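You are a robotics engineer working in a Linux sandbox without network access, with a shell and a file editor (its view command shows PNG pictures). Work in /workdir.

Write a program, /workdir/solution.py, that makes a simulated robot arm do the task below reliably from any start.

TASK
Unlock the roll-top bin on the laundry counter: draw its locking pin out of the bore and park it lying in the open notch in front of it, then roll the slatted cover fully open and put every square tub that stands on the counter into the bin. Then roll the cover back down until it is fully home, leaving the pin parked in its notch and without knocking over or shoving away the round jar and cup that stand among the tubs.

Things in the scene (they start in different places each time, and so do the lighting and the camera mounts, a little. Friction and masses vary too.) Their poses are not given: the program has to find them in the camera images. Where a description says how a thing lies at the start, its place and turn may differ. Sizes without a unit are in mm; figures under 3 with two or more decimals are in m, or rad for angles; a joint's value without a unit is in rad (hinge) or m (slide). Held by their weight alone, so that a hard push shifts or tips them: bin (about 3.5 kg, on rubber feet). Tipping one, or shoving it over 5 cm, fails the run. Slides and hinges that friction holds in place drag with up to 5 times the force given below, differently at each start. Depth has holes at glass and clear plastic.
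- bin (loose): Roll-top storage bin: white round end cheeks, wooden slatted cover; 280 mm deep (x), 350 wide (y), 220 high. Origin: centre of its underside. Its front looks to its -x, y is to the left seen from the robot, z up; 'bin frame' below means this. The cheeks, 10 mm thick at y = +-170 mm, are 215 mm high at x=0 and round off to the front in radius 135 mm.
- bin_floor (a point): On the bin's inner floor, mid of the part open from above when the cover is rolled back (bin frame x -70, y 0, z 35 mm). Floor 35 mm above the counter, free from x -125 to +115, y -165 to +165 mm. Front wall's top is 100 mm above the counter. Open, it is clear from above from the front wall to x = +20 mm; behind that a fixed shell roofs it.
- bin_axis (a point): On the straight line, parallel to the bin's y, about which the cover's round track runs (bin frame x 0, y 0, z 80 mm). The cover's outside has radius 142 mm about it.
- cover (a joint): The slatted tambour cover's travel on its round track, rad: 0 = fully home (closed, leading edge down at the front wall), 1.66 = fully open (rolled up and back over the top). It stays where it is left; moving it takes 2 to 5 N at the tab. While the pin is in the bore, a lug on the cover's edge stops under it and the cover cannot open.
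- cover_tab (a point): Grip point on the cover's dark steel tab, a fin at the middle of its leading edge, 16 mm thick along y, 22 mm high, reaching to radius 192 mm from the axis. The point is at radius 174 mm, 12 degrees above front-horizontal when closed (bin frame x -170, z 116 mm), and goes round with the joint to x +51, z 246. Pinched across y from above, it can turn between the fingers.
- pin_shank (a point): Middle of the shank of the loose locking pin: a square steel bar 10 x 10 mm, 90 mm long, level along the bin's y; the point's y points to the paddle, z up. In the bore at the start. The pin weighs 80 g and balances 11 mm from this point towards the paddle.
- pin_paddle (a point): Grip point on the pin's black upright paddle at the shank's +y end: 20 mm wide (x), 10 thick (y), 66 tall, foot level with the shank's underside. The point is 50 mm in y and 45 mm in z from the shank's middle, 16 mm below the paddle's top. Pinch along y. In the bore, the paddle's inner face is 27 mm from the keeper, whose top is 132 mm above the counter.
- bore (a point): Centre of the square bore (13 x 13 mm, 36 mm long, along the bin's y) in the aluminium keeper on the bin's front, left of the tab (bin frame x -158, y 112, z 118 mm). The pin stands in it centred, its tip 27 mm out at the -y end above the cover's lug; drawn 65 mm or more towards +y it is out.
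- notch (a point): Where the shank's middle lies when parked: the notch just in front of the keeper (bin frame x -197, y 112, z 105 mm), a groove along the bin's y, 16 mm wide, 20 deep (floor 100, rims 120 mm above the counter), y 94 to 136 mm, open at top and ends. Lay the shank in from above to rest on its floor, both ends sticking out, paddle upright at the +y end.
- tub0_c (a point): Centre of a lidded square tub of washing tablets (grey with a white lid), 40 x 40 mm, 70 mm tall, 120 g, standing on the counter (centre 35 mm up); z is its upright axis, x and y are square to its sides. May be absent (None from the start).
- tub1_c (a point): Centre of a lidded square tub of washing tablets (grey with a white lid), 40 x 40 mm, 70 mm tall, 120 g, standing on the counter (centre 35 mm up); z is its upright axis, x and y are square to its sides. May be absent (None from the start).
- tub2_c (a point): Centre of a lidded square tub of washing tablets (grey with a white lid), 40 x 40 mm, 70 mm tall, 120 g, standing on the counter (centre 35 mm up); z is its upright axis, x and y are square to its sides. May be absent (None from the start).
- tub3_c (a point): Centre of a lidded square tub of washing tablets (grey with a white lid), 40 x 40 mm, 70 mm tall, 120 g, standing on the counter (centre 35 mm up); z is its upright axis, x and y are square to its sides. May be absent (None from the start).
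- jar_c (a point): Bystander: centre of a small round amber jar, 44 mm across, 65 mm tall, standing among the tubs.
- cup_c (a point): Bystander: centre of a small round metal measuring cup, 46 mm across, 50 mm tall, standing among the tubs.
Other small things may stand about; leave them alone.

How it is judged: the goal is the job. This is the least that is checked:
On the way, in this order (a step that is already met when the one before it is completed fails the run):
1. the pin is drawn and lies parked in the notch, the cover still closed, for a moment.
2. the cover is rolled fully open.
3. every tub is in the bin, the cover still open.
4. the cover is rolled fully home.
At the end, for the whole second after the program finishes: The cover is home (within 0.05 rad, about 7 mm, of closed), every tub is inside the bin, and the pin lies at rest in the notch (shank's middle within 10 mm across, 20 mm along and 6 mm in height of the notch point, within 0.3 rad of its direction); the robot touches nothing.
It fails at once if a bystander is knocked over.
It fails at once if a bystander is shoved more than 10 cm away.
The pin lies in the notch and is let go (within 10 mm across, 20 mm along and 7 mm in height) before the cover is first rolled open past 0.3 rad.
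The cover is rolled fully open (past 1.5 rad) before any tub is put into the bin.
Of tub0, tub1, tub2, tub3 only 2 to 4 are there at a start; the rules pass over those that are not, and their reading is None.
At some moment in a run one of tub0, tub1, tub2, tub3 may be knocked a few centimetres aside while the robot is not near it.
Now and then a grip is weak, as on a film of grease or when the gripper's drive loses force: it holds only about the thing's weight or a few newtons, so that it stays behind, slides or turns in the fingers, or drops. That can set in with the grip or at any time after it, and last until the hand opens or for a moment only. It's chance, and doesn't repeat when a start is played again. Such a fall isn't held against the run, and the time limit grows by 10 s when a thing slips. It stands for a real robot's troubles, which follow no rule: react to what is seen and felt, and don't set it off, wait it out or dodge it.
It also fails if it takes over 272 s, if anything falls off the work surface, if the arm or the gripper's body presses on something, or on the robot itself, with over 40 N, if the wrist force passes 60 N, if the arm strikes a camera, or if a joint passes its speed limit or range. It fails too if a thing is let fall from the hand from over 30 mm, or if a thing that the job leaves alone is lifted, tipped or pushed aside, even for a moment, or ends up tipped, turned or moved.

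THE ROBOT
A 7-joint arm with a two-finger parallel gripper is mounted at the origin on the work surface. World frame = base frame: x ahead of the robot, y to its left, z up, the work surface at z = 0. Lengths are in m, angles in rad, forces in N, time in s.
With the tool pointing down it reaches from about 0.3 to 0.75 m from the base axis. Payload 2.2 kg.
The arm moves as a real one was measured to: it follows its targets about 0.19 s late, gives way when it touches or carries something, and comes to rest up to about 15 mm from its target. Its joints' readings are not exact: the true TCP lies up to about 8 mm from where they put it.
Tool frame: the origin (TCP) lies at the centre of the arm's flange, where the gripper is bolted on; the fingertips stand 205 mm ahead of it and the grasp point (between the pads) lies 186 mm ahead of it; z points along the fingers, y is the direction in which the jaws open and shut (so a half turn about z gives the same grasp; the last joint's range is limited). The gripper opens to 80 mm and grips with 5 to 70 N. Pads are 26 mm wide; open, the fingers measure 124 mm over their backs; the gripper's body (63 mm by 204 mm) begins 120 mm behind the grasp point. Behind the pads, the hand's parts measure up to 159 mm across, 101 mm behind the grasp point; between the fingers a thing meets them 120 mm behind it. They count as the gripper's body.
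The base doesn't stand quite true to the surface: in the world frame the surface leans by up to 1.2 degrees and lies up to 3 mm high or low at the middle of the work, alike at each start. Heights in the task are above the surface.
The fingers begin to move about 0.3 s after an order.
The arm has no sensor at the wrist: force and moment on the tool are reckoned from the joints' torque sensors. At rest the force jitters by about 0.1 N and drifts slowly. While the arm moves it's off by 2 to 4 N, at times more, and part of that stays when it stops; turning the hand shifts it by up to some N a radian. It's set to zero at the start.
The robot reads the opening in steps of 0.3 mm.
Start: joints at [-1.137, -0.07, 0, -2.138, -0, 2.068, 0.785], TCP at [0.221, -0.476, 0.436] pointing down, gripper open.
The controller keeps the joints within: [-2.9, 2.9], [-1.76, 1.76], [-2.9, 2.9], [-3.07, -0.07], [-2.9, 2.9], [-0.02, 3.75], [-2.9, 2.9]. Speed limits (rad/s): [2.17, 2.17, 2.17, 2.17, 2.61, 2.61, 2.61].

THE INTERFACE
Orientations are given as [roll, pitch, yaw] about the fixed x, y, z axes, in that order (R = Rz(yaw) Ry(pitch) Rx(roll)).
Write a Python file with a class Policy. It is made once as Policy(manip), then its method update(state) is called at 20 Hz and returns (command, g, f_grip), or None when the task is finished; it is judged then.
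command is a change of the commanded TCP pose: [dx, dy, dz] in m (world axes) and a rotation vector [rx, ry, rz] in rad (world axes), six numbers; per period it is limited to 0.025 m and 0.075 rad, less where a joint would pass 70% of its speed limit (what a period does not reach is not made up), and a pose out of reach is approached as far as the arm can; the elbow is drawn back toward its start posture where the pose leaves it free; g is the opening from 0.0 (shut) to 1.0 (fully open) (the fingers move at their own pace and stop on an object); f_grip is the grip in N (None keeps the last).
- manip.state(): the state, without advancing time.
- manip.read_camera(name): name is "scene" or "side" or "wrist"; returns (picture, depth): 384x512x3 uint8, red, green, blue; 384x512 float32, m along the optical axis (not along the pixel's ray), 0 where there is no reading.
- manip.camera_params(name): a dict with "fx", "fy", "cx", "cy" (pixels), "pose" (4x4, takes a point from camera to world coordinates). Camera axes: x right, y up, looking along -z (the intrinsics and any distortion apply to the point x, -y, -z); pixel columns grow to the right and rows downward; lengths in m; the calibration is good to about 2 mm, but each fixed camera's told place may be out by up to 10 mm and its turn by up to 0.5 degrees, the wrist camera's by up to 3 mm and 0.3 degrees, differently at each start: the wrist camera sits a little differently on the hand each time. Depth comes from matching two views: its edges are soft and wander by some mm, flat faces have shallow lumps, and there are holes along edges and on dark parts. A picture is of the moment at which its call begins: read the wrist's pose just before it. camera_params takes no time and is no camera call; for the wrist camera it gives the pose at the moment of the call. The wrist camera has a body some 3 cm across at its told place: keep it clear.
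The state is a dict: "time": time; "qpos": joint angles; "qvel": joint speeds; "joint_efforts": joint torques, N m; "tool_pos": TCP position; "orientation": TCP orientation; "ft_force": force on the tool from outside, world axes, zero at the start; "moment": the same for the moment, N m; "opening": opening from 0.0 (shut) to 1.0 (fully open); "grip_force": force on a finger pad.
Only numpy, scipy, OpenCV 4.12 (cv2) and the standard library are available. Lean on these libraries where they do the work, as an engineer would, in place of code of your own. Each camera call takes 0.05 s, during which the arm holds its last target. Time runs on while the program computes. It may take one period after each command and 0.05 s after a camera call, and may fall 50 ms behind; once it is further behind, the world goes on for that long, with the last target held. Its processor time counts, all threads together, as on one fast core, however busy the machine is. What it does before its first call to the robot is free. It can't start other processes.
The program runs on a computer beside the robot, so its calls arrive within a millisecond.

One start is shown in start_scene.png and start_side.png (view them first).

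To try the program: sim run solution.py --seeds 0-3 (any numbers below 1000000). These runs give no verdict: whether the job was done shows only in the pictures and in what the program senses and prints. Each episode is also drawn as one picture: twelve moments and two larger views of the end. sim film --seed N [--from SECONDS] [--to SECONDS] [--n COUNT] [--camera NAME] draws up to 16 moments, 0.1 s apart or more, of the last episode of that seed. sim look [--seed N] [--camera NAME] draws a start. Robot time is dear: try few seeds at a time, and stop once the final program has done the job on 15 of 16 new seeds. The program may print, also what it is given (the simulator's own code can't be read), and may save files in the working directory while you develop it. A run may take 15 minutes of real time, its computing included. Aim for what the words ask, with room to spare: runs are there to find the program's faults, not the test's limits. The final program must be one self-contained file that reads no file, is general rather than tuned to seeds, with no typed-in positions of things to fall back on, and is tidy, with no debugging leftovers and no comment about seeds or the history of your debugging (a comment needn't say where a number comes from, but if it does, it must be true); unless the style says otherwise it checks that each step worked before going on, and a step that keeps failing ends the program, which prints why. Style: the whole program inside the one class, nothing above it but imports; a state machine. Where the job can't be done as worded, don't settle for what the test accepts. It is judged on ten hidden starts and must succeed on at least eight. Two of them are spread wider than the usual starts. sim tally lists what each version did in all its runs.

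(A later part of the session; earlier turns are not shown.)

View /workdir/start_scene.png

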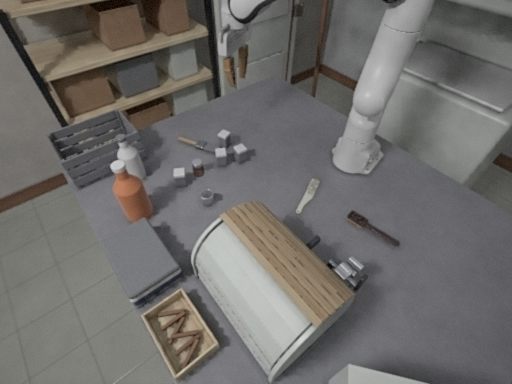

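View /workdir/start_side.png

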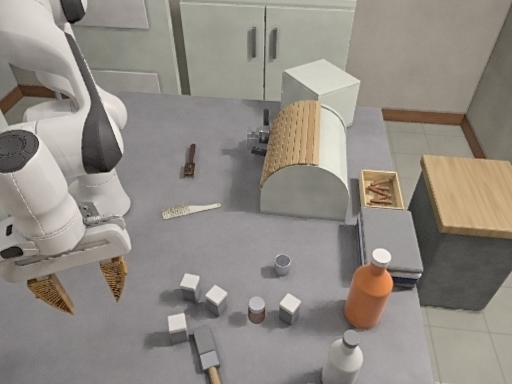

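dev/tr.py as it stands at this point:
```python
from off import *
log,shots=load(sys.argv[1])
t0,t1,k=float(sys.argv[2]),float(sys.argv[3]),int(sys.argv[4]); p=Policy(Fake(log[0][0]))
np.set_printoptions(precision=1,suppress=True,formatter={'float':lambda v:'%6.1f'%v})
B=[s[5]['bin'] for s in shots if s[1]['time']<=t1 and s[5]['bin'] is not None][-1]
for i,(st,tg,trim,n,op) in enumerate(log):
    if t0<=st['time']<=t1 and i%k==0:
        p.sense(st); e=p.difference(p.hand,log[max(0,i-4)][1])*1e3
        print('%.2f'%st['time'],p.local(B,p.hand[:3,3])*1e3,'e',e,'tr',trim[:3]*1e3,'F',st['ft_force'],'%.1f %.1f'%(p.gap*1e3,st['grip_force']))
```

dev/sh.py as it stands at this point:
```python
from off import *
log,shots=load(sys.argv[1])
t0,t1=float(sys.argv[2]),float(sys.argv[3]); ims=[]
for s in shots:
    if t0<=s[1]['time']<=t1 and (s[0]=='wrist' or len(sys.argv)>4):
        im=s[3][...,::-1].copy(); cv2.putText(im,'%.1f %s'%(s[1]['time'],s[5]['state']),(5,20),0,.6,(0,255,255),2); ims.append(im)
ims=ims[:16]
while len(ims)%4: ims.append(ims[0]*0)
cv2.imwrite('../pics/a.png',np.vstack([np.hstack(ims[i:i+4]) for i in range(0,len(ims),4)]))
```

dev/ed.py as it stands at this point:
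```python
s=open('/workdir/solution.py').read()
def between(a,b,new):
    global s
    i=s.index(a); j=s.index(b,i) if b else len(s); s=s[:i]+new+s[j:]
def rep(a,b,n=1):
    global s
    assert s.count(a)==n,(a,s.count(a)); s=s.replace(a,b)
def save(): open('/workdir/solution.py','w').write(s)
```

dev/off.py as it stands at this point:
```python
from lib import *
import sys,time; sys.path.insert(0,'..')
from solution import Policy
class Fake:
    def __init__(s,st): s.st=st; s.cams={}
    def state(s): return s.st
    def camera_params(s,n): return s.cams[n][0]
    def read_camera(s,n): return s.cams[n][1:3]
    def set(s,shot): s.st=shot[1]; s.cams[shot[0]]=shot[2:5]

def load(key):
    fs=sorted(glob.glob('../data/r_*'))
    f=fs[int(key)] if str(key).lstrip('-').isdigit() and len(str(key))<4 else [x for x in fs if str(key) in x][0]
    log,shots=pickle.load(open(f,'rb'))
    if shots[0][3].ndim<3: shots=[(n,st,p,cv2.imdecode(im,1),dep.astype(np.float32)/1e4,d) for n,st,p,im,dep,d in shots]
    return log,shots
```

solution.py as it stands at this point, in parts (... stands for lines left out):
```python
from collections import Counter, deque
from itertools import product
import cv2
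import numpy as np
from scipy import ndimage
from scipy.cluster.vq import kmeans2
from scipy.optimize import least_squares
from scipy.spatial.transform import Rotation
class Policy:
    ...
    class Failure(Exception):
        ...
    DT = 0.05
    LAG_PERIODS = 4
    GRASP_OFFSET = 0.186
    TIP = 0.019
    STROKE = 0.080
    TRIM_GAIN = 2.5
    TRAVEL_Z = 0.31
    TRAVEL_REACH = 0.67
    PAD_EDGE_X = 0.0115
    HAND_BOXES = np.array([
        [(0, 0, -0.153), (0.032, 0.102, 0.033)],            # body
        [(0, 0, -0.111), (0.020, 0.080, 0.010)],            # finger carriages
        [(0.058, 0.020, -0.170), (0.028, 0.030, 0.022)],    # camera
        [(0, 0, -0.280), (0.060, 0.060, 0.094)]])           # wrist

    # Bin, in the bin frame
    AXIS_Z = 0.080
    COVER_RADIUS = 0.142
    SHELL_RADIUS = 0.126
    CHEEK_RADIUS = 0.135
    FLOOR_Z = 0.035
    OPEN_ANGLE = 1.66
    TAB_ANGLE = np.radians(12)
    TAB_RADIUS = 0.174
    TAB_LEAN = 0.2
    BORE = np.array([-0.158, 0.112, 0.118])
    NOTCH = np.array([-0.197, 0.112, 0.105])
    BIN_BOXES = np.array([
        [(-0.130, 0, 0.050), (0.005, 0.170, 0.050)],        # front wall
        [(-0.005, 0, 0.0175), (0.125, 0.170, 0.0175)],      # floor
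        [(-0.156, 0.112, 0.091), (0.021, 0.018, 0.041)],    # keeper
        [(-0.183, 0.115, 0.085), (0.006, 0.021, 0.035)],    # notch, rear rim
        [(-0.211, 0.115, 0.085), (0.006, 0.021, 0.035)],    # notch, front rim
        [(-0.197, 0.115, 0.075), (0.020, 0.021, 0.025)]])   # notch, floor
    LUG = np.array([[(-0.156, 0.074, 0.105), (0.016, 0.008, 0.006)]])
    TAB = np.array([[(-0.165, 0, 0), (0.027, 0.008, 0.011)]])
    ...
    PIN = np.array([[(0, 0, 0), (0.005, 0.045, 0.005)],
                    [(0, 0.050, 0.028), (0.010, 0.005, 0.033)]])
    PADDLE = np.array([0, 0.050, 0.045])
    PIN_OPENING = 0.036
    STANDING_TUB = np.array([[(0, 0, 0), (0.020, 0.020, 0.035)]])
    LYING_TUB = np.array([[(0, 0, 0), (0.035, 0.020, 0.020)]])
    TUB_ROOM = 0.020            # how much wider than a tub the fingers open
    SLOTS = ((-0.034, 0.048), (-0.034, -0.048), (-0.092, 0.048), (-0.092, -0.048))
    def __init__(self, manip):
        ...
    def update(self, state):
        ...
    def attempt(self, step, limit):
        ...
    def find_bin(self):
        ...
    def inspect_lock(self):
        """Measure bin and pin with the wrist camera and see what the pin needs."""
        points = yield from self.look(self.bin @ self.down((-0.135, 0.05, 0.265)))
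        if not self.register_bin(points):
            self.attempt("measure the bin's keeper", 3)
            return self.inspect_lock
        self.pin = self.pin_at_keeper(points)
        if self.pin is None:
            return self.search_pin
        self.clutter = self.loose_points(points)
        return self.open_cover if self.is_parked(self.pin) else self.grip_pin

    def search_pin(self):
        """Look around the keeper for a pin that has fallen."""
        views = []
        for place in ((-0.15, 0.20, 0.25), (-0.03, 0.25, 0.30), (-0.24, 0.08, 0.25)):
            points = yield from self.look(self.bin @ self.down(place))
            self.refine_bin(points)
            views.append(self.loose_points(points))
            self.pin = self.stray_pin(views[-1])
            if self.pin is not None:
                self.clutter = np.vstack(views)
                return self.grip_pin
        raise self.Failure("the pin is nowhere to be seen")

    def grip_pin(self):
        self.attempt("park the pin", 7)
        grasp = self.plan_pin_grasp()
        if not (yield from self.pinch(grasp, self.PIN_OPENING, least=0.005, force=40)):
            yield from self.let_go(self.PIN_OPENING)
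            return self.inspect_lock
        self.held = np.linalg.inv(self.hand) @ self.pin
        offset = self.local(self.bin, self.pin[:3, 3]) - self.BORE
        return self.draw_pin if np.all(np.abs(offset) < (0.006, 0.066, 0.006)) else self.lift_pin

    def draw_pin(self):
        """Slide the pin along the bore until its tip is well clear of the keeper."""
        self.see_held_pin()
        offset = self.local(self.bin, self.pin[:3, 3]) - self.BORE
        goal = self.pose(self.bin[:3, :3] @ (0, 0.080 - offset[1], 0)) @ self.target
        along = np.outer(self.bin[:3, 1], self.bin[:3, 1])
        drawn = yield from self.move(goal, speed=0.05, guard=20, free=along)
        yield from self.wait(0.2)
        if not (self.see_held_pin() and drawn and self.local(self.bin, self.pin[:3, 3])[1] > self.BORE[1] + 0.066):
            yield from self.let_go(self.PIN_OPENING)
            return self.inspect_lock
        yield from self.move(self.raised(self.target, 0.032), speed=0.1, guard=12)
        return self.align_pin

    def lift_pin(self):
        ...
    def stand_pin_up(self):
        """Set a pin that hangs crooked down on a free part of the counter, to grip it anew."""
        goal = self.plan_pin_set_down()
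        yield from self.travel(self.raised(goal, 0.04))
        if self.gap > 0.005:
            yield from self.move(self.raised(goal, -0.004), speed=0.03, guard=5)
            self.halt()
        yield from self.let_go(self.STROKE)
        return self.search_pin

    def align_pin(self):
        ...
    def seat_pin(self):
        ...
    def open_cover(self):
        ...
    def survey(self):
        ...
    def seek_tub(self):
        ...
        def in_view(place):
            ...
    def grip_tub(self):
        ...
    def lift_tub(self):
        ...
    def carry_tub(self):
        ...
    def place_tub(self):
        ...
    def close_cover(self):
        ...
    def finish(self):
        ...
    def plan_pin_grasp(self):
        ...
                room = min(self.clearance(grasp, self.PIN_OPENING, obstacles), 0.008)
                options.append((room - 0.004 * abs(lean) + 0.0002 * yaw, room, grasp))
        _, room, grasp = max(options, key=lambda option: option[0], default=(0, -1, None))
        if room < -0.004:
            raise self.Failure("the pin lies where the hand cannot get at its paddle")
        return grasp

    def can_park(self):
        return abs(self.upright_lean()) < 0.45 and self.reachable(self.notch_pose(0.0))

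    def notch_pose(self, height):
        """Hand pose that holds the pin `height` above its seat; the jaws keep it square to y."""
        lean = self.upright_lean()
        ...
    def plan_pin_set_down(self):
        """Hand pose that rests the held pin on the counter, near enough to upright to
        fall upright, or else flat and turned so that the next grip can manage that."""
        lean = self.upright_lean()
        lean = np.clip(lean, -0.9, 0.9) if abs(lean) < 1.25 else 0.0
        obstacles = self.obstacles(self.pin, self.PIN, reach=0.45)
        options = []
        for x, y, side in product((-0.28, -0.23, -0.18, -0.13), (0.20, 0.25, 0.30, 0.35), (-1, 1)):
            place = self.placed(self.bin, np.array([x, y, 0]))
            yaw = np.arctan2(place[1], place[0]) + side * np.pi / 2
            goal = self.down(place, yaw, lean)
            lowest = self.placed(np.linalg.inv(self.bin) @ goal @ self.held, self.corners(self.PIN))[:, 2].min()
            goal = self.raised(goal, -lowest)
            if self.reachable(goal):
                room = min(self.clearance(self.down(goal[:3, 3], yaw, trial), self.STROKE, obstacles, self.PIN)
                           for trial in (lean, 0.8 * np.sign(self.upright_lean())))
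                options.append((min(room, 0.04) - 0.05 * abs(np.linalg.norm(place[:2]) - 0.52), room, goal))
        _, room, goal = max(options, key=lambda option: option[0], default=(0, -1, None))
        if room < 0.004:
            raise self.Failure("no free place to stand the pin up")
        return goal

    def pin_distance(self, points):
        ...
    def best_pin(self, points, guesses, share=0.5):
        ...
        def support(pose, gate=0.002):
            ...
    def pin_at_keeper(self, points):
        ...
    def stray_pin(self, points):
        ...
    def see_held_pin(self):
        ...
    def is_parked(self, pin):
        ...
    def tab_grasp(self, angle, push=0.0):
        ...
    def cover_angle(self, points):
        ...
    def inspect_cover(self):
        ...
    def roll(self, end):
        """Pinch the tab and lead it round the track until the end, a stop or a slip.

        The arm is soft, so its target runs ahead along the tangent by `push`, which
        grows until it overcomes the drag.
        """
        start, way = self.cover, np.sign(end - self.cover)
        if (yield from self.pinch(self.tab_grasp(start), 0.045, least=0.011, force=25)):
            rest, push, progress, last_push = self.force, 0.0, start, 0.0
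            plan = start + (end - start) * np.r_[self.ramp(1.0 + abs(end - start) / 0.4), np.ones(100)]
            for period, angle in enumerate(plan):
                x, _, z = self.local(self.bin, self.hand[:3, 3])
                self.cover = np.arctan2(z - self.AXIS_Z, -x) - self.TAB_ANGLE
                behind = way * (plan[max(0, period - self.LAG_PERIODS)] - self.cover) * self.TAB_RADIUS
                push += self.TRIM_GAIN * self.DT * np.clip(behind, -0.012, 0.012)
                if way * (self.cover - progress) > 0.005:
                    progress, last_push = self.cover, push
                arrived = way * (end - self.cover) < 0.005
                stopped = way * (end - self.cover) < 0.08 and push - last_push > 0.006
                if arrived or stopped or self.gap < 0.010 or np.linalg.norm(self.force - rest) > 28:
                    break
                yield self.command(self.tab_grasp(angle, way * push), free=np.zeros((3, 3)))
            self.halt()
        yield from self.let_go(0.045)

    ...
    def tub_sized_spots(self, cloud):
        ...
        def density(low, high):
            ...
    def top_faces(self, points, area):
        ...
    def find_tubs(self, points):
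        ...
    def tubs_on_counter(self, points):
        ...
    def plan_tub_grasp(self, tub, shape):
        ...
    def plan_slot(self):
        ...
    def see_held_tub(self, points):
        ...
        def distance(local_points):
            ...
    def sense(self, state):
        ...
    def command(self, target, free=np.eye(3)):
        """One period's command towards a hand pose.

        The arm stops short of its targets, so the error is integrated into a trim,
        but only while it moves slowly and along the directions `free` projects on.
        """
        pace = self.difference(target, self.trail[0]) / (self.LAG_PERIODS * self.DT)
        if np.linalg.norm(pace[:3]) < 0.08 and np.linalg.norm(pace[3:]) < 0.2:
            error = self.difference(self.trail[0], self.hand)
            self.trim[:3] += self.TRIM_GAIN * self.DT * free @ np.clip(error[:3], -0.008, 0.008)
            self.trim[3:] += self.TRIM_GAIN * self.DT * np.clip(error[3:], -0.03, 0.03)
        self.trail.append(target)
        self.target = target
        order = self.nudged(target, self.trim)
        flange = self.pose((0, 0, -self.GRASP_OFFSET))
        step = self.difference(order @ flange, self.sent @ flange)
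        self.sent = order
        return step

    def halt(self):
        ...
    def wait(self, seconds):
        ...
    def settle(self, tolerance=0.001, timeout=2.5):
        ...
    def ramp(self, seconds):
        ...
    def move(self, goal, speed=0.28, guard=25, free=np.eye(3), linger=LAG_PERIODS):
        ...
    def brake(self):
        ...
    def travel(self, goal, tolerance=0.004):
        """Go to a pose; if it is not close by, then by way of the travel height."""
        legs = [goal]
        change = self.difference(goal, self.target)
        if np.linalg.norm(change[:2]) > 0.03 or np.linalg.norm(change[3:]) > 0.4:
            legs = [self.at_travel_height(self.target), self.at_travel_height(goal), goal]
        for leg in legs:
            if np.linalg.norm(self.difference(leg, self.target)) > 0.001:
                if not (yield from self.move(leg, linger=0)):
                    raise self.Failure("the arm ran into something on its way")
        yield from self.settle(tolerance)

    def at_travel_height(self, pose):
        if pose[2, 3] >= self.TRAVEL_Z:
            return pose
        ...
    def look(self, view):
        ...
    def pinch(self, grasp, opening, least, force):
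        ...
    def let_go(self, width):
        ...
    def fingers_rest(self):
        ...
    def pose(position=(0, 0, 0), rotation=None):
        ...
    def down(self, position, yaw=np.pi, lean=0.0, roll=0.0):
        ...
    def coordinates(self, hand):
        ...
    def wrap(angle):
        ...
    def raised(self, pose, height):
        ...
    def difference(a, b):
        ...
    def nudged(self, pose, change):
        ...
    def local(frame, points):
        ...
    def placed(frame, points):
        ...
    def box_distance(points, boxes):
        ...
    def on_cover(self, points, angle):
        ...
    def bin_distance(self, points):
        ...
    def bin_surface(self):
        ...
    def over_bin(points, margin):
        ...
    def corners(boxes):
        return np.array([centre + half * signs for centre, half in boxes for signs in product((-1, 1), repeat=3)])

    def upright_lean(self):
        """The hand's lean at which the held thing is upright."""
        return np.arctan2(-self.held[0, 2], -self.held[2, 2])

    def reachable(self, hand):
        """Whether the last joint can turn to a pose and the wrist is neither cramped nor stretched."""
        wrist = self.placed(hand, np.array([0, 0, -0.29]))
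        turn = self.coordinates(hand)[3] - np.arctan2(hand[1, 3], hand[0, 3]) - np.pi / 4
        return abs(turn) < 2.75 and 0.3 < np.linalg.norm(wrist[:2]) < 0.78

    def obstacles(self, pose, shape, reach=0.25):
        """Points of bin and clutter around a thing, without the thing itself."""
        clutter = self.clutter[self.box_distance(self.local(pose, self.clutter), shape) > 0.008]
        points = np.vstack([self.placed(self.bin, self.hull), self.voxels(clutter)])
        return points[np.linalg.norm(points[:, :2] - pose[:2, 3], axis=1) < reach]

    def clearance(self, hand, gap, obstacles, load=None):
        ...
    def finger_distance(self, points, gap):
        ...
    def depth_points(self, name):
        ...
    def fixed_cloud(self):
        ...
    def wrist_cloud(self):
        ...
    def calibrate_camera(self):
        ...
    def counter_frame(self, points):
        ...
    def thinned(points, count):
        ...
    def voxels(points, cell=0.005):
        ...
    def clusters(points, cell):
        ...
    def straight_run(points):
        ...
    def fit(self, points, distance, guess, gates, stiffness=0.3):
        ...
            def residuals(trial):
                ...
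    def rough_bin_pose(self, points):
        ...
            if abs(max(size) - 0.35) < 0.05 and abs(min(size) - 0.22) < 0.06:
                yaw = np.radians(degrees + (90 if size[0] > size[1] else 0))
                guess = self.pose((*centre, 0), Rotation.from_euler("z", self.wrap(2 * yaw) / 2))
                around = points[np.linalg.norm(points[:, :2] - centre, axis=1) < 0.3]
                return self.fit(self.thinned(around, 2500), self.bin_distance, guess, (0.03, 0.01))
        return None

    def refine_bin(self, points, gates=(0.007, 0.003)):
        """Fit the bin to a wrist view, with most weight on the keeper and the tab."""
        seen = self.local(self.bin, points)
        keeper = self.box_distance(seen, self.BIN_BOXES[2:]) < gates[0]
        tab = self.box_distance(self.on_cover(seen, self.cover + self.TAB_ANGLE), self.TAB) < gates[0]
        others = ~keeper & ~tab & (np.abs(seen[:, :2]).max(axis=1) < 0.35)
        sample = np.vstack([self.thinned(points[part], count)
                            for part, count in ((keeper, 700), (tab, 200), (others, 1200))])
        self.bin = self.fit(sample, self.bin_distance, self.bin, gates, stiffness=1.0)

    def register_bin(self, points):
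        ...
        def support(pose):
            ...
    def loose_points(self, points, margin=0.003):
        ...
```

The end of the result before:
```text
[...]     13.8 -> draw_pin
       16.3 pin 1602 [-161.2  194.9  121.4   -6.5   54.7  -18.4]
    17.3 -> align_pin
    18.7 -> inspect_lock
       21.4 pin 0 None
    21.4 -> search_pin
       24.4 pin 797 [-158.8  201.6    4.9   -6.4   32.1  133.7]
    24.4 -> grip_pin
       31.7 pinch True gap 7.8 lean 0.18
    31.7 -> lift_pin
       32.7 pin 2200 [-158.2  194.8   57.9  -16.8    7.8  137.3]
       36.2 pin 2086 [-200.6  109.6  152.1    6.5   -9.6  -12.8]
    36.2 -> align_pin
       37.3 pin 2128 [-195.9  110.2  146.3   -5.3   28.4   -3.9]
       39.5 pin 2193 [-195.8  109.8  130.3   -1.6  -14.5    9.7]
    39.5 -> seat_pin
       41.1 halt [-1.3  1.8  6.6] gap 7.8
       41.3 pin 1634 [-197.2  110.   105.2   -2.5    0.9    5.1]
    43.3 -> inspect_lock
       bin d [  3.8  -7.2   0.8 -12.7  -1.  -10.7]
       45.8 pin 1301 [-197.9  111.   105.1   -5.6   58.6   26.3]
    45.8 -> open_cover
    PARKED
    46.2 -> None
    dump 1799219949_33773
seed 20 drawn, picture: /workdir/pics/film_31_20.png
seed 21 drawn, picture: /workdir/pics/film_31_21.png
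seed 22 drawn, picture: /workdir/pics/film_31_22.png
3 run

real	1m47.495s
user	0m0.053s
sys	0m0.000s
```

```bash
cd /workdir/dev; python3 tr.py 42833 24 36 8;  python3 tr.py 42833 74 91 8; python3 - <<'E'
from off import *
log,shots=load('42833')
for st,*_ in log[::20]:
    if st['time']>22: print(round(st['time']),st['qpos'].round(2))
E
python3 sh.py 42833 17 100; cd ..; sim film --seed 20 --from 26 --to 36 --n 8 --camera side
```

View /workdir/pics/a.png

```text
24.23 [-149.3  200.7  250.1] e [   0.7    0.7    0.1    0.5   -0.5   -1.4] tr [  -4.1    2.3    3.6] F [   5.6   -5.1   -0.7] 79.9 0.0
24.93 [-150.6  199.5  251.3] e [  -0.7   -0.5   -0.8    1.4   -2.3   -1.8] tr [  -3.8    2.4    3.2] F [   5.0   -4.2   -1.2] 79.9 0.0
25.33 [-148.1  199.5  305.2] e [   0.6    0.3   -6.1   14.8  -25.7   -4.7] tr [  -4.1    2.4    6.2] F [   5.1   -5.8    0.5] 54.5 0.0
25.73 [-160.3  218.1  315.8] e [  10.6   10.2    3.9   15.7   48.8  -40.8] tr [  -4.1    2.4    6.2] F [   6.2   -4.0    1.5] 36.1 0.0
26.13 [-201.0  238.8  319.0] e [  11.3   14.7    5.8   -3.5   58.7  -36.6] tr [  -4.1    2.4    6.2] F [   3.7   -3.5    3.4] 36.1 0.0
26.53 [-237.3  238.5  313.3] e [  -2.8    5.8   -0.7    0.5   36.2  -16.9] tr [  -4.2   -0.6    5.8] F [   2.4   -3.6    2.1] 36.1 0.0
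26.93 [-243.1  231.9  265.8] e [  -7.6   -1.5   22.9    5.9  -18.7   -3.7] tr [  -4.2   -0.6    5.8] F [   0.6   -3.0    2.5] 36.1 0.0
27.33 [-243.8  231.5  191.5] e [  -6.5   -3.0   71.2   -4.3  -16.4   -6.2] tr [  -4.2   -0.6    5.8] F [   3.5   -4.2    3.4] 36.1 0.0
27.73 [-244.4  229.0  148.3] e [  -6.1   -6.1   71.2   -1.4   -4.8  -15.3] tr [   1.1    2.2   -0.2] F [   3.1   -1.8    2.0] 36.1 0.0
28.13 [-239.3  234.3  139.7] e [  -0.8   -1.1   62.7    0.4   -0.5   -2.7] tr [   4.1    6.2   -8.2] F [   4.0   -3.8    3.9] 36.1 0.0
28.53 [-238.1  236.7  131.7] e [   0.7    1.2   54.8    2.0    2.3    1.7] tr [   3.6    5.5  -16.2] F [   3.9   -1.6    4.2] 36.1 0.0
28.93 [-237.7  235.8  123.1] e [   1.2    0.2   46.1   -8.1   -7.1   -1.7] tr [   2.3    4.9  -24.2] F [   3.2   -1.9    3.8] 36.1 0.0
29.33 [-239.7  237.9  119.3] e [  -0.6    2.3   42.2   -0.6    9.3    1.1] tr [   2.3    3.8  -32.2] F [   2.0   -3.3    3.5] 36.1 0.0
29.73 [-240.9  240.0  117.6] e [  -1.7    4.3   40.5    0.5   13.0    2.2] tr [   3.4    0.3  -40.2] F [   2.7   -3.5    3.8] 36.1 0.0
30.13 [-241.0  240.1  116.8] e [  -1.8    4.4   39.7   -1.3   13.0    2.4] tr [   5.4   -4.2  -48.2] F [   2.0   -3.8    4.3] 36.1 0.0
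30.53 [-240.6  242.4  109.3] e [  -1.2    6.6   47.2  -18.7    9.4    4.8] tr [   6.8   -9.4  -56.2] F [   2.3   -4.3    2.4] 36.1 0.0
30.93 [-240.6  248.4   94.5] e [  -0.8   12.3   58.1  -29.4   14.9  -11.4] tr [   7.9  -17.3  -64.2] F [   1.9   -4.5    2.2] 36.1 0.0
31.33 [-238.8  252.6   89.6] e [   1.2   16.5   62.4  -32.4   11.4  -17.6] tr [   7.6  -25.3  -72.2] F [   1.6   -3.6    2.3] 36.1 0.0
31.73 [-238.1  254.6   90.8] e [   1.9   18.5   63.5  -29.6    9.5  -16.0] tr [   6.0  -33.3  -80.2] F [   3.0   -5.0    2.3] 36.1 0.0
32.13 [-238.4  256.6   92.6] e [   1.6   20.5   65.3  -22.4    8.8  -14.1] tr [   4.1  -41.3  -88.2] F [   2.4   -4.7    2.2] 36.1 0.0
32.53 [-238.1  258.6   95.8] e [   1.8   22.5   68.5   -9.3   12.9  -17.1] tr [   2.5  -49.3  -96.2] F [   2.8   -3.7    1.4] 36.1 0.0
32.93 [-238.0  260.4   98.8] e [   1.9   24.4   71.5   -5.4    9.3  -13.8] tr [   0.6  -57.3 -104.2] F [   2.5   -3.3    1.6] 36.1 0.0
33.33 [-238.8  258.9   99.6] e [   1.0   22.9   72.2  -11.6    5.8   -7.4] tr [  -1.0  -65.3 -112.2] F [   3.2   -2.4    1.4] 36.1 0.0
33.73 [-239.8  256.7   99.8] e [   0.1   20.7   72.5  -13.5    7.8   -5.8] tr [  -1.3  -73.3 -120.2] F [   3.4   -4.6    2.5] 36.1 0.0
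34.13 [-239.8  256.7  101.7] e [   0.0   20.8   74.4  -10.1    8.0   -4.6] tr [  -1.3  -73.3 -120.2] F [   3.6   -5.3    1.7] 33.7 0.0
34.53 [-240.2  259.0  104.6] e [  -0.4   23.1   77.3   -5.2    5.0   -1.4] tr [  -1.3  -73.3 -120.2] F [   3.0   -3.8    1.8] 0.8 0.0
34.93 [-240.3  260.2  106.3] e [  -0.6   24.4   79.0   -3.6    2.1    0.9] tr [  -1.3  -73.3 -120.2] F [   2.7   -4.9    2.2] 0.5 0.0
35.33 [-240.3  260.8  107.2] e [  -0.6   24.9   79.8   -2.7    0.7    1.9] tr [  -1.3  -73.3 -120.2] F [   2.8   -5.1    2.4] 34.2 0.0
35.73 [-240.3  261.0  107.6] e [  -0.6   25.2   80.2   -2.3   -0.1    2.2] tr [  -1.0  -77.3 -124.2] F [   3.4   -5.5    1.5] 36.1 0.0
74.26 [-194.6  236.4   95.0] e [   9.2    1.7   -4.7    1.1   11.3    0.9] tr [  -7.5 -246.6 -361.0] F [   1.9   -3.2    2.4] 36.1 0.0
74.66 [-196.8  239.9  178.1] e [   6.1    6.1  -23.6    1.2   31.2   -7.1] tr [  -7.5 -246.6 -361.0] F [   4.1   -2.5    1.7] 66.4 0.0
75.06 [-199.2  237.3  254.6] e [   2.9    4.3  -48.9   26.8   19.8   15.6] tr [  -8.3 -248.0 -359.0] F [   2.0   -3.6    4.4] 79.9 0.0
75.46 [-208.1  202.3  265.0] e [ -17.4   -2.4  -44.3    7.7  -17.5   52.9] tr [  -8.7 -248.2 -358.0] F [   3.1   -2.1    3.1] 79.9 0.0
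75.86 [-216.4  155.3  276.5] e [ -59.6   35.2  -32.5   60.6 -250.3  226.8] tr [  -8.7 -248.2 -358.0] F [   2.1   -0.8    6.2] 79.9 0.0
76.26 [-212.1   88.0  182.1] e [ -80.0   31.4 -126.1  142.4 -269.7  312.1] tr [  -6.7 -250.2 -356.0] F [   3.9   -3.5    0.8] 79.9 0.0
76.66 [-216.9   83.7  158.4] e [ -85.9   30.4 -113.5  160.8 -233.1  317.9] tr [  -3.7 -253.2 -353.0] F [   4.5   -2.3    2.5] 79.9 0.0
77.06 [-211.1   78.3  153.7] e [ -80.1   25.0 -111.3  148.9 -232.5  306.3] tr [   4.3 -261.2 -345.0] F [   5.1   -1.7    2.6] 79.9 0.0
77.46 [-209.6   69.0  147.5] e [ -78.5   15.6 -117.4  130.6 -223.4  290.8] tr [  12.3 -269.2 -337.0] F [   3.2   -2.3    0.9] 79.9 0.0
77.86 [-209.1   59.0  139.8] e [ -77.8    5.5 -125.0  107.3 -211.1  266.4] tr [  20.3 -276.7 -329.0] F [   4.1   -1.7    2.0] 79.9 0.0
78.26 [-208.9   51.1  132.0] e [ -77.5   -2.5 -132.7   85.7 -198.4  240.2] tr [  28.3 -277.2 -321.0] F [   4.7   -4.3    1.4] 79.9 0.0
78.66 [-208.1   48.7  125.0] e [ -76.7   -4.9 -139.6   65.6 -186.8  212.0] tr [  36.3 -273.3 -313.0] F [   3.9   -5.7    4.2] 79.9 2.7
79.06 [-208.6   46.5  119.9] e [ -77.1   -7.1 -144.7   49.1 -169.5  181.1] tr [  44.3 -267.3 -305.0] F [   2.7   -7.7    8.0] 79.9 3.9
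79.79 [-207.7   42.8  116.5] e [ -76.2  -10.9 -169.7   20.9 -167.6  159.8] tr [  47.3 -264.3 -302.0] F [   4.8   -4.4   -0.4] 79.9 0.3
80.19 [-210.3   50.1  123.7] e [ -76.3  -26.7 -184.1    8.4 -188.6  146.2] tr [  50.3 -261.3 -299.0] F [   4.9  -18.4   14.0] 79.9 8.7
80.59 [-220.0  137.5  117.1] e [ -74.8  -41.1 -191.7   35.5 -216.7  141.6] tr [  50.3 -261.3 -299.0] F [   6.3   -4.4    0.2] 79.9 0.0
80.99 [-242.8  193.7   86.6] e [ -94.7   -8.4 -197.8   30.9 -211.3  160.8] tr [  53.3 -258.3 -296.0] F [   5.0   -3.7    1.2] 79.9 0.0
81.39 [-234.7  186.4   44.2] e [ -86.2  -16.1 -204.7    9.1 -203.9  129.1] tr [  60.3 -251.3 -289.0] F [   4.2   -4.6    0.6] 79.9 0.0
81.79 [-228.5  200.0   50.3] e [ -80.1   -2.4 -198.7   20.6 -179.2  119.9] tr [  68.3 -245.4 -281.0] F [   4.8   -2.9    2.0] 79.9 0.0
82.19 [-227.1  194.9   45.6] e [ -78.6   -7.6 -203.3   21.5 -163.1   92.4] tr [  76.3 -240.4 -273.0] F [   4.2   -3.3    2.1] 79.9 0.0
82.59 [-229.4  192.0   39.3] e [ -80.9  -10.5 -209.7   18.5 -150.0   69.1] tr [  84.3 -232.4 -265.0] F [   4.6   -3.5    1.2] 79.9 0.0
82.99 [-230.6  190.1   33.3] e [ -81.9  -12.6 -215.7   17.7 -138.1   44.8] tr [  92.3 -224.4 -257.0] F [   5.0   -4.1    1.3] 79.9 0.0
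83.39 [-231.7  188.2   27.5] e [ -82.9  -14.5 -221.4   17.7 -126.0   20.3] tr [ 100.3 -216.4 -249.0] F [   4.9   -4.7    1.6] 79.9 0.0
83.92 [-232.6  186.1   22.1] e [ -83.8  -16.7 -228.9   16.9 -113.5    3.8] tr [ 106.3 -210.4 -243.0] F [   4.5   -4.4    1.9] 79.9 0.0
84.32 [-233.5  180.0   49.2] e [ -85.0  -22.5 -260.2   24.4 -126.7   -4.0] tr [ 109.3 -207.4 -240.0] F [   4.5   -4.9    1.8] 79.9 0.0
84.72 [-199.7  191.4   49.2] e [-121.3  -41.7 -260.0   63.3 -152.6  -14.4] tr [ 109.3 -207.4 -240.0] F [   4.2   -3.6    0.0] 79.9 0.0
85.12 [-162.7  200.3   25.2] e [-129.6  -52.8 -281.6   67.9 -158.5  -14.8] tr [ 115.3 -201.4 -234.0] F [   0.3   -4.7    1.5] 79.9 1.9
85.52 [-162.4  203.2   19.7] e [-129.3  -50.0 -281.2   61.7 -153.0   -2.4] tr [ 123.3 -193.4 -226.0] F [  -1.4   -5.9    6.2] 79.9 5.6
85.92 [-162.9  203.1   19.4] e [-129.7  -50.1 -281.5   60.4 -151.8    4.7] tr [ 131.3 -185.4 -218.0] F [  -1.0   -5.1    9.1] 79.9 6.7
86.32 [-163.1  203.0   19.1] e [-130.0  -50.2 -281.9   58.9 -150.5    6.8] tr [ 139.3 -177.4 -210.0] F [  -0.3   -5.3   12.2] 79.9 7.9
86.72 [-163.3  203.0   18.7] e [-130.1  -50.2 -282.2   57.4 -149.1    7.9] tr [ 147.3 -169.4 -202.0] F [   0.2   -5.0   14.8] 79.9 9.4
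87.12 [-163.5  203.0   18.3] e [-130.3  -50.2 -282.6   55.2 -148.4   10.7] tr [ 155.3 -161.4 -194.0] F [   1.4   -4.5   17.7] 79.9 11.2
87.52 [-163.8  203.0   17.9] e [-130.6  -50.3 -283.0   53.0 -147.8   13.8] tr [ 163.3 -153.4 -186.0] F [   2.0   -4.8   20.9] 79.9 12.8
88.38 [-163.9  203.0   17.7] e [-130.7  -50.3 -285.3   51.5 -147.7   16.2] tr [ 171.3 -145.4 -178.0] F [   2.3   -4.9   22.1] 79.9 13.7
88.78 [-165.3  191.7   16.4] e [-116.1  -61.0 -292.4   16.2 -113.3    0.1] tr [ 173.3 -143.4 -176.0] F [   8.6  -14.2   22.6] 49.5 15.7
89.18 [-202.1  193.8   17.9] e [ -63.2  -55.8 -291.2  -37.8  -13.6  -99.2] tr [ 173.3 -143.4 -176.0] F [  16.1  -10.0   10.4] 43.3 44.2
89.58 [-278.9  195.8   20.8] e [ -56.5  -51.0 -289.2  -91.0  137.3 -169.3] tr [ 173.3 -143.4 -176.0] F [  11.2   -7.8    6.5] 40.5 40.0
22 [ 0.45 -0.21 -0.02 -2.14 -0.04  1.98 -1.92]
23 [ 0.53  0.02  0.07 -2.04 -0.04  2.05 -1.74]
24 [ 0.54 -0.    0.06 -2.07 -0.03  2.07 -1.73]
26 [ 0.59 -0.15  0.07 -2.11 -0.08  2.11 -1.73]
27 [ 0.54 -0.6   0.21 -2.87 -0.39  3.03 -1.7 ]
28 [-0.61 -0.45  1.43 -2.96 -0.24  3.66 -1.59]
29 [-0.87 -0.43  1.7  -2.92 -0.17  3.73 -1.65]
30 [-1.   -0.36  1.87 -2.92 -0.02  3.74 -1.79]
31 [-1.08 -0.42  1.98 -2.88 -0.02  3.74 -1.75]
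32 [-1.12 -0.49  2.04 -2.85 -0.02  3.74 -1.69]
33 [-1.12 -0.47  2.03 -2.85 -0.02  3.74 -1.69]
34 [-1.1  -0.45  2.01 -2.86 -0.02  3.74 -1.71]
35 [-1.07 -0.44  1.99 -2.86 -0.02  3.74 -1.72]
36 [-1.06 -0.44  1.98 -2.86 -0.02  3.74 -1.72]
37 [-0.41 -0.32  1.31 -2.92  0.06  3.56 -1.88]
38 [ 0.49 -0.66  0.34 -2.77 -0.03  2.88 -1.96]
39 [ 0.41 -0.4  -0.   -2.18 -0.01  1.85 -2.08]
40 [ 0.38 -0.24 -0.03 -2.13  0.    1.85 -2.1 ]
41 [ 0.36 -0.24 -0.02 -2.19 -0.01  1.97 -2.01]
42 [ 0.35 -0.2  -0.02 -2.21 -0.03  2.03 -1.99]
43 [ 0.4  -0.16  0.1  -2.07 -0.03  1.95 -1.85]
44 [ 0.48  0.01  0.12 -2.04 -0.03  2.05 -1.73]
45 [ 0.51 -0.04  0.09 -2.02 -0.03  2.01 -1.73]
46 [ 0.48 -0.42  0.25 -2.62 -0.59  2.76 -1.42]
47 [-0.53 -0.65  1.2  -2.83 -0.78  3.53 -1.05]
48 [-0.96 -0.59  1.87 -2.87 -0.03  3.74 -1.56]
49 [-1.   -0.42  1.89 -2.9  -0.03  3.74 -1.73]
50 [-1.   -0.4   1.89 -2.9  -0.02  3.74 -1.74]
51 [-1.1  -0.49  2.03 -2.85 -0.02  3.74 -1.68]
52 [-1.1  -0.5   2.03 -2.84 -0.02  3.74 -1.66]
53 [-1.09 -0.5   2.03 -2.84 -0.02  3.74 -1.66]
54 [-1.09 -0.5   2.03 -2.83 -0.02  3.74 -1.66]
55 [-1.09 -0.5   2.03 -2.82 -0.02  3.74 -1.66]
56 [-0.84 -0.45  1.76 -2.84 -0.    3.67 -1.69]
57 [ 0.07 -0.42  0.81 -2.88 -0.04  3.3  -1.83]
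58 [ 0.49 -0.66  0.2  -2.61 -0.04  2.43 -2.02]
59 [ 0.44 -0.3  -0.05 -2.07  0.    1.66 -2.23]
60 [ 0.41 -0.3  -0.05 -2.16  0.    1.8  -2.21]
61 [ 0.38 -0.3  -0.03 -2.23  0.    1.92 -2.12]
63 [ 0.36 -0.31 -0.01 -2.21 -0.01  1.94 -2.04]
64 [ 0.47 -0.11  0.15 -2.03 -0.01  1.93 -1.75]
65 [ 0.5  -0.04  0.11 -2.1  -0.02  2.07 -1.72]
66 [ 0.52 -0.    0.07 -2.07 -0.03  2.08 -1.72]
67 [ 0.55 -0.05  0.06 -1.96 -0.06  1.96 -1.72]
68 [ 0.3  -0.3   0.37 -2.58 -1.3   2.83 -0.72]
69 [ 0.37  0.24  0.38 -2.52 -2.22  2.52  0.21]
70 [ 0.42  0.27  0.32 -2.47 -2.36  2.61  0.31]
71 [ 0.4   0.18  0.29 -2.51 -2.51  2.75  0.38]
72 [ 0.4   0.13  0.29 -2.54 -2.65  2.79  0.46]
73 [ 0.37  0.25  0.32 -2.51 -2.73  2.69  0.52]
74 [ 0.34  0.09  0.34 -2.51 -2.66  2.87  0.45]
75 [-0.24 -0.41  0.71 -2.53 -1.91  3.44 -0.25]
76 [-0.25 -0.24  0.68 -2.29 -2.88  3.75  0.7 ]
77 [-1.42 -0.05  1.74 -2.28 -2.89  3.73  0.62]
78 [-1.74 -0.1   2.02 -2.28 -2.89  3.73  0.65]
79 [-1.88 -0.18  2.17 -2.25 -2.89  3.75  0.73]
80 [-1.7  -0.23  2.1  -2.21 -2.91  3.75  0.91]
81 [-1.83 -0.47  2.47 -2.08 -2.82  3.67  1.11]
82 [-1.98 -0.49  2.61 -2.   -2.87  3.73  1.19]
83 [-2.05 -0.52  2.67 -1.99 -2.87  3.73  1.24]
85 [-2.04 -0.45  2.64 -2.02 -2.88  3.75  1.25]
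86 [-2.25 -0.63  2.8  -1.78 -2.88  3.75  1.21]
87 [-2.25 -0.64  2.8  -1.78 -2.89  3.75  1.21]
88 [-2.25 -0.64  2.8  -1.77 -2.89  3.76  1.21]
89 [-1.96 -0.58  2.58 -1.97 -2.9   3.57  1.24]
picture: /workdir/pics/part_1_20.png
```

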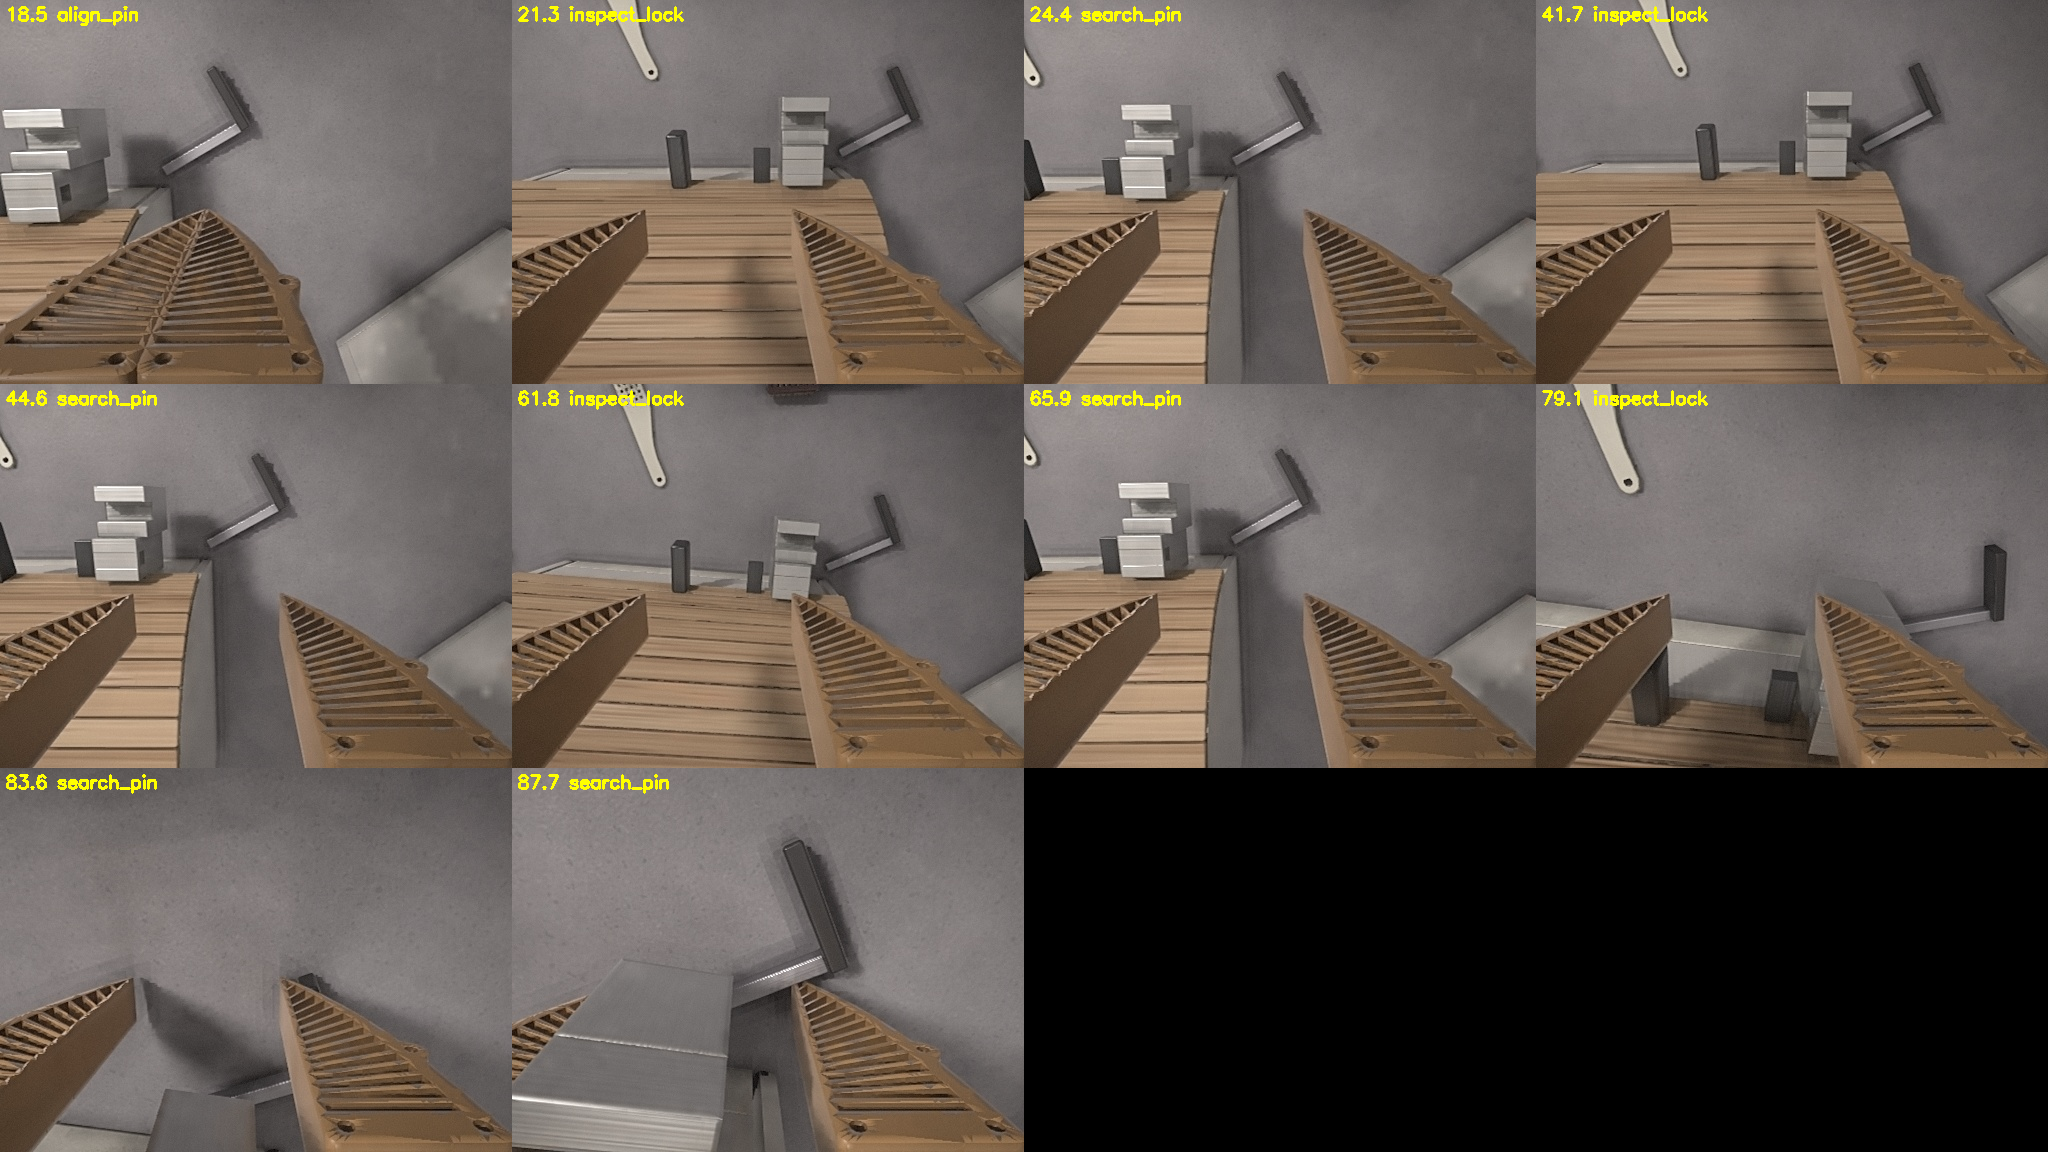

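```bash
cd /workdir/dev; python3 - <<'E'
from ed import *
rep("""    PAD_EDGE_X = 0.0115
""","""    TRIM_LIMIT = np.array([0.04, 0.04, 0.04, 0.12, 0.12, 0.12])
    PAD_EDGE_X = 0.0115
    LINKS = ((0, 0.333, 0), (0, 0, -1), (0, 0.316, 1), (0.0825, 0, 1),      # modified DH: a, d, quarter turns
             (-0.0825, 0.384, -1), (0, 0, 1), (0.088, 0.107, 1))
    EASY_JOINTS = ((-2.7, -1.5, -2.92, -1.7, 0.6, -2.72),                   # ranges, without the third joint
                   (2.7, 1.5, -0.6, 1.7, 3.4, 2.72))
""")
between("    def reachable","    def obstacles",'''    def hand_at(self, joints):
        """Forward kinematics."""
        pose = np.eye(4)
        for angle, (a, d, twist) in zip(np.subtract(joints, (0, 0, 0, 0, 0, 0, np.pi / 4)), self.LINKS):
            c, s, flat = np.cos(angle), np.sin(angle), 1 - abs(twist)
            pose = pose @ ((c, -s, 0, a), (s * flat, c * flat, -twist, -twist * d),
                           (s * twist, c * twist, flat, flat * d), (0, 0, 0, 1))
        return pose @ self.pose((0, 0, self.GRASP_OFFSET))

    def reachable(self, hand):
        """Whether the arm can take a pose with its elbow up, clear of the joints' limits,
        and without rolling the forearm while the wrist is nearly straight."""
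        bearing = np.arctan2(hand[1, 3], hand[0, 3])
        guess = np.clip((bearing, 0.3, -2.0, 0, 2.3, bearing + np.pi / 4 - self.coordinates(hand)[3]),
                        *self.EASY_JOINTS)
        solution = least_squares(lambda joints: (self.hand_at(np.insert(joints, 2, 0)) - hand)[:3].ravel(),
                                 guess, bounds=self.EASY_JOINTS, ftol=1e-3, gtol=1e-6, max_nfev=15)
        roll, bend = solution.x[3:5]
        return solution.cost < 1e-6 and (bend < 2.75 or abs(roll) < 0.35)

''')
rep("""        self.trail.append(target)
""","""            self.trim = np.clip(self.trim, -self.TRIM_LIMIT, self.TRIM_LIMIT)
        self.trail.append(target)
""")
rep("""        yield from self.settle(tolerance)

""","""        yield from self.settle(tolerance)
        if np.linalg.norm(self.hand[:3, 3] - goal[:3, 3]) > 0.02:
            raise self.Failure("the arm cannot get to where it was sent")

""")
rep("gates=(0.007, 0.003)","gates=(0.012, 0.006, 0.003)")
between("        self.pin = self.pin_at_keeper(points)\n        if self.pin is None:","    def draw_pin",'''        self.clutter = self.loose_points(points)
        pin = self.pin_at_keeper(points)
        if pin is None:
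            return self.search_pin
        self.pin = pin
        return self.open_cover if self.is_parked(pin) else self.grip_pin

    def search_pin(self):
        """Look for a pin that has fallen: under where it last was, then around the keeper."""
        places = [(-0.15, 0.20, 0.25), (-0.03, 0.25, 0.30), (-0.24, 0.08, 0.25)]
        if self.pin is not None:
            places.insert(0, (*self.local(self.bin, self.pin[:3, 3])[:2] + (0.02, 0), 0.25))
        for place in places:
            points = yield from self.look(self.bin @ self.down(place))
            self.refine_bin(points)
            points = self.loose_points(points)
            self.clutter = np.vstack([self.clutter[self.local(self.bin, self.clutter)[:, 1] < 0.1], points])
            pin = self.stray_pin(points)
            if pin is not None:
                self.pin = pin
                return self.grip_pin
        raise self.Failure("the pin is nowhere to be seen")

    def grip_pin(self):
        self.attempt("park the pin", 7)
        grasp = self.plan_pin_grasp()
        offset = self.local(self.bin, self.pin[:3, 3]) - self.BORE
        in_bore = np.all(np.abs(offset) < (0.006, 0.066, 0.006))
        if not in_bore:
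            grasp = yield from self.recheck_pin_grasp(grasp)
        if not (yield from self.pinch(grasp, self.PIN_OPENING, least=0.005, force=40)):
            yield from self.let_go(self.PIN_OPENING)
            return self.inspect_lock
        self.held = np.linalg.inv(self.hand) @ self.pin
        return self.draw_pin if in_bore else self.lift_pin

''')
rep("""    def can_park(""",'''    def recheck_pin_grasp(self, grasp):
        """Measure the pin again with the hand turned as for the grasp, since the joints'
        readings err differently in each posture, and return the corrected grasp."""
        in_bin, in_pin = np.linalg.inv(self.bin) @ self.pin, np.linalg.inv(self.pin) @ grasp
        points = yield from self.look(self.raised(grasp, 0.075))
        self.refine_bin(points)
        self.pin = self.bin @ in_bin
        points = self.loose_points(points)
        guesses = [self.pose((x, y, 0)) @ self.pin for x, y in product(np.linspace(-0.008, 0.008, 5), repeat=2)]
        pin = self.best_pin(points[self.pin_distance(self.local(self.pin, points)) < 0.015], guesses)
        if pin is not None:
            self.pin = pin
        return self.pin @ in_pin

    def can_park(''')
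rep("""            if self.reachable(goal):
                room = min(self.clearance(self.down(goal[:3, 3], yaw, trial), self.STROKE, obstacles, self.PIN)
                           for trial in (lean, 0.8 * np.sign(self.upright_lean())))
                options.append((min(room, 0.04) - 0.05 * abs(np.linalg.norm(place[:2]) - 0.52), room, goal))
        _, room, goal = max(options, key=lambda option: option[0], default=(0, -1, None))
        if room < 0.004:
            raise self.Failure("no free place to stand the pin up")
        return goal
""","""            next_grip = self.down(goal[:3, 3], yaw, 0.0 if lean else -0.8 * np.sign(self.upright_lean()))
            room = min(self.clearance(goal, self.STROKE, obstacles, self.PIN),
                       self.clearance(next_grip, self.STROKE, obstacles))
            swing = abs(self.coordinates(goal)[3] - self.coordinates(self.hand)[3])
            score = min(room, 0.03) - 0.05 * abs(np.linalg.norm(place[:2]) - 0.55) - 0.001 * swing
            options.append((score, room, goal, next_grip))
        for _, room, goal, next_grip in sorted(options, key=lambda option: -option[0]):
            if room > 0.008 and self.reachable(goal) and self.reachable(next_grip):
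                return goal
        raise self.Failure("no free place to stand the pin up")
""")
rep("""            self.halt()
        yield from self.let_go(self.STROKE)
""","""            self.halt()
        self.pin = self.hand @ self.held
        yield from self.let_go(self.PIN_OPENING + 0.02)
""")
save()
E
cat > t8.py <<'E'
from off import *
import os
for f in sorted(glob.glob('../data/r_*'))[1:]:
    log,shots=pickle.load(open(f,'rb')); p=Policy(Fake(log[0][0])); Q=np.array([l[0]['qpos'] for l in log]); e=0; bad=[];t=time.time()
    for l in log[::40]:
        p.sense(l[0]); e=max(e,abs(p.hand_at(l[0]['qpos'])-p.hand).max())
        if not p.reachable(p.hand): bad.append(round(l[0]['time']))
    print(f[-12:],'fk err %.5f'%e,Q.min(0).round(2),Q.max(0).round(2),bad,round((time.time()-t)/len(log[::40]),3),np.abs([l[2] for l in log]).max(0).round(3))
E
python3 t8.py
```

```text
92188668.pkl fk err 0.00040 [-1.14 -0.59 -0.35 -2.77 -0.25  1.64 -2.41] [ 0.65  0.69  0.31 -1.38  0.19  2.76  1.82] [] 0.005 [0.014 0.01  0.019 0.035 0.055 0.023]
92191697.pkl fk err 0.00040 [-1.14 -0.57 -0.31 -2.69 -0.22  1.76 -2.66] [ 0.69  0.59  0.33 -1.4   0.11  2.75  0.79] [] 0.005 [0.016 0.009 0.011 0.026 0.051 0.023]
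92191699.pkl fk err 0.00040 [-1.14 -0.6  -0.01 -2.5  -0.    1.33 -2.29] [ 0.58  0.49  0.14 -1.37  0.2   2.07  0.79] [] 0.006 [0.03  0.017 0.041 0.038 0.086 0.034]
92191700.pkl fk err 0.00040 [-1.14 -0.53 -2.54 -2.67 -0.54  1.74 -2.87] [ 1.84  0.38  0.28 -1.39  0.26  3.24  0.79] [53, 55, 57, 59, 67, 69] 0.006 [0.026 0.013 0.028 0.094 0.105 0.046]
92193150.pkl fk err 0.00040 [-1.14 -0.56 -0.   -2.44 -0.85  1.38 -1.97] [ 0.98  0.43  0.55 -1.48  0.26  2.07  0.79] [] 0.008 [0.012 0.005 0.023 0.027 0.026 0.025]
25_23077.pkl fk err 0.00040 [-1.14 -0.6  -0.37 -2.76 -0.26  1.76 -2.44] [ 0.66  0.65  0.39 -1.39  0.13  2.74  0.79] [] 0.005 [0.014 0.01  0.017 0.026 0.052 0.023]
25_38909.pkl fk err 0.00040 [-1.14 -0.57 -0.28 -2.8  -0.08  1.76 -2.47] [ 0.45  0.58  0.25 -1.39  0.08  2.78  0.79] [] 0.005 [0.013 0.007 0.012 0.031 0.047 0.025]
25_42253.pkl fk err 0.00040 [-1.14 -0.56 -0.35 -2.76 -0.21  1.76 -2.68] [ 0.62  0.63  0.38 -1.39  0.12  2.77  0.79] [] 0.005 [0.014 0.009 0.015 0.024 0.053 0.021]
725_9983.pkl fk err 0.00040 [-1.14 -0.54 -0.31 -2.51 -0.57  1.76 -2.68] [ 0.72  0.72  0.25 -1.39  0.1   2.93  0.79] [65, 67] 0.005 [0.013 0.012 0.016 0.028 0.043 0.023]
49_33773.pkl fk err 0.00040 [-1.14 -0.57 -0.17 -2.6  -0.28  1.87 -2.1 ] [ 0.76  0.28  0.17 -1.91  0.04  2.76  0.79] [] 0.005 [0.01  0.007 0.011 0.023 0.032 0.021]
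49_42833.pkl fk err 0.00040 [-2.25 -0.79 -0.14 -2.96 -2.91  1.64 -2.23] [ 0.64  0.3   2.8  -1.77  0.06  3.76  1.39] [28, 30, 32, 34, 36, 38, 48, 50, 52, 54, 56, 69, 71, 73, 75, 81] 0.006 [0.175 0.278 0.416 0.502 0.507 0.281]
949_6542.pkl fk err 0.00040 [-1.14 -0.65 -0.7  -2.5  -1.53  1.61 -1.68] [ 1.82  0.89  0.21 -1.35  0.28  2.57  2.88] [40, 42, 44, 46] 0.005 [0.036 0.032 0.013 0.117 0.065 0.195]
```

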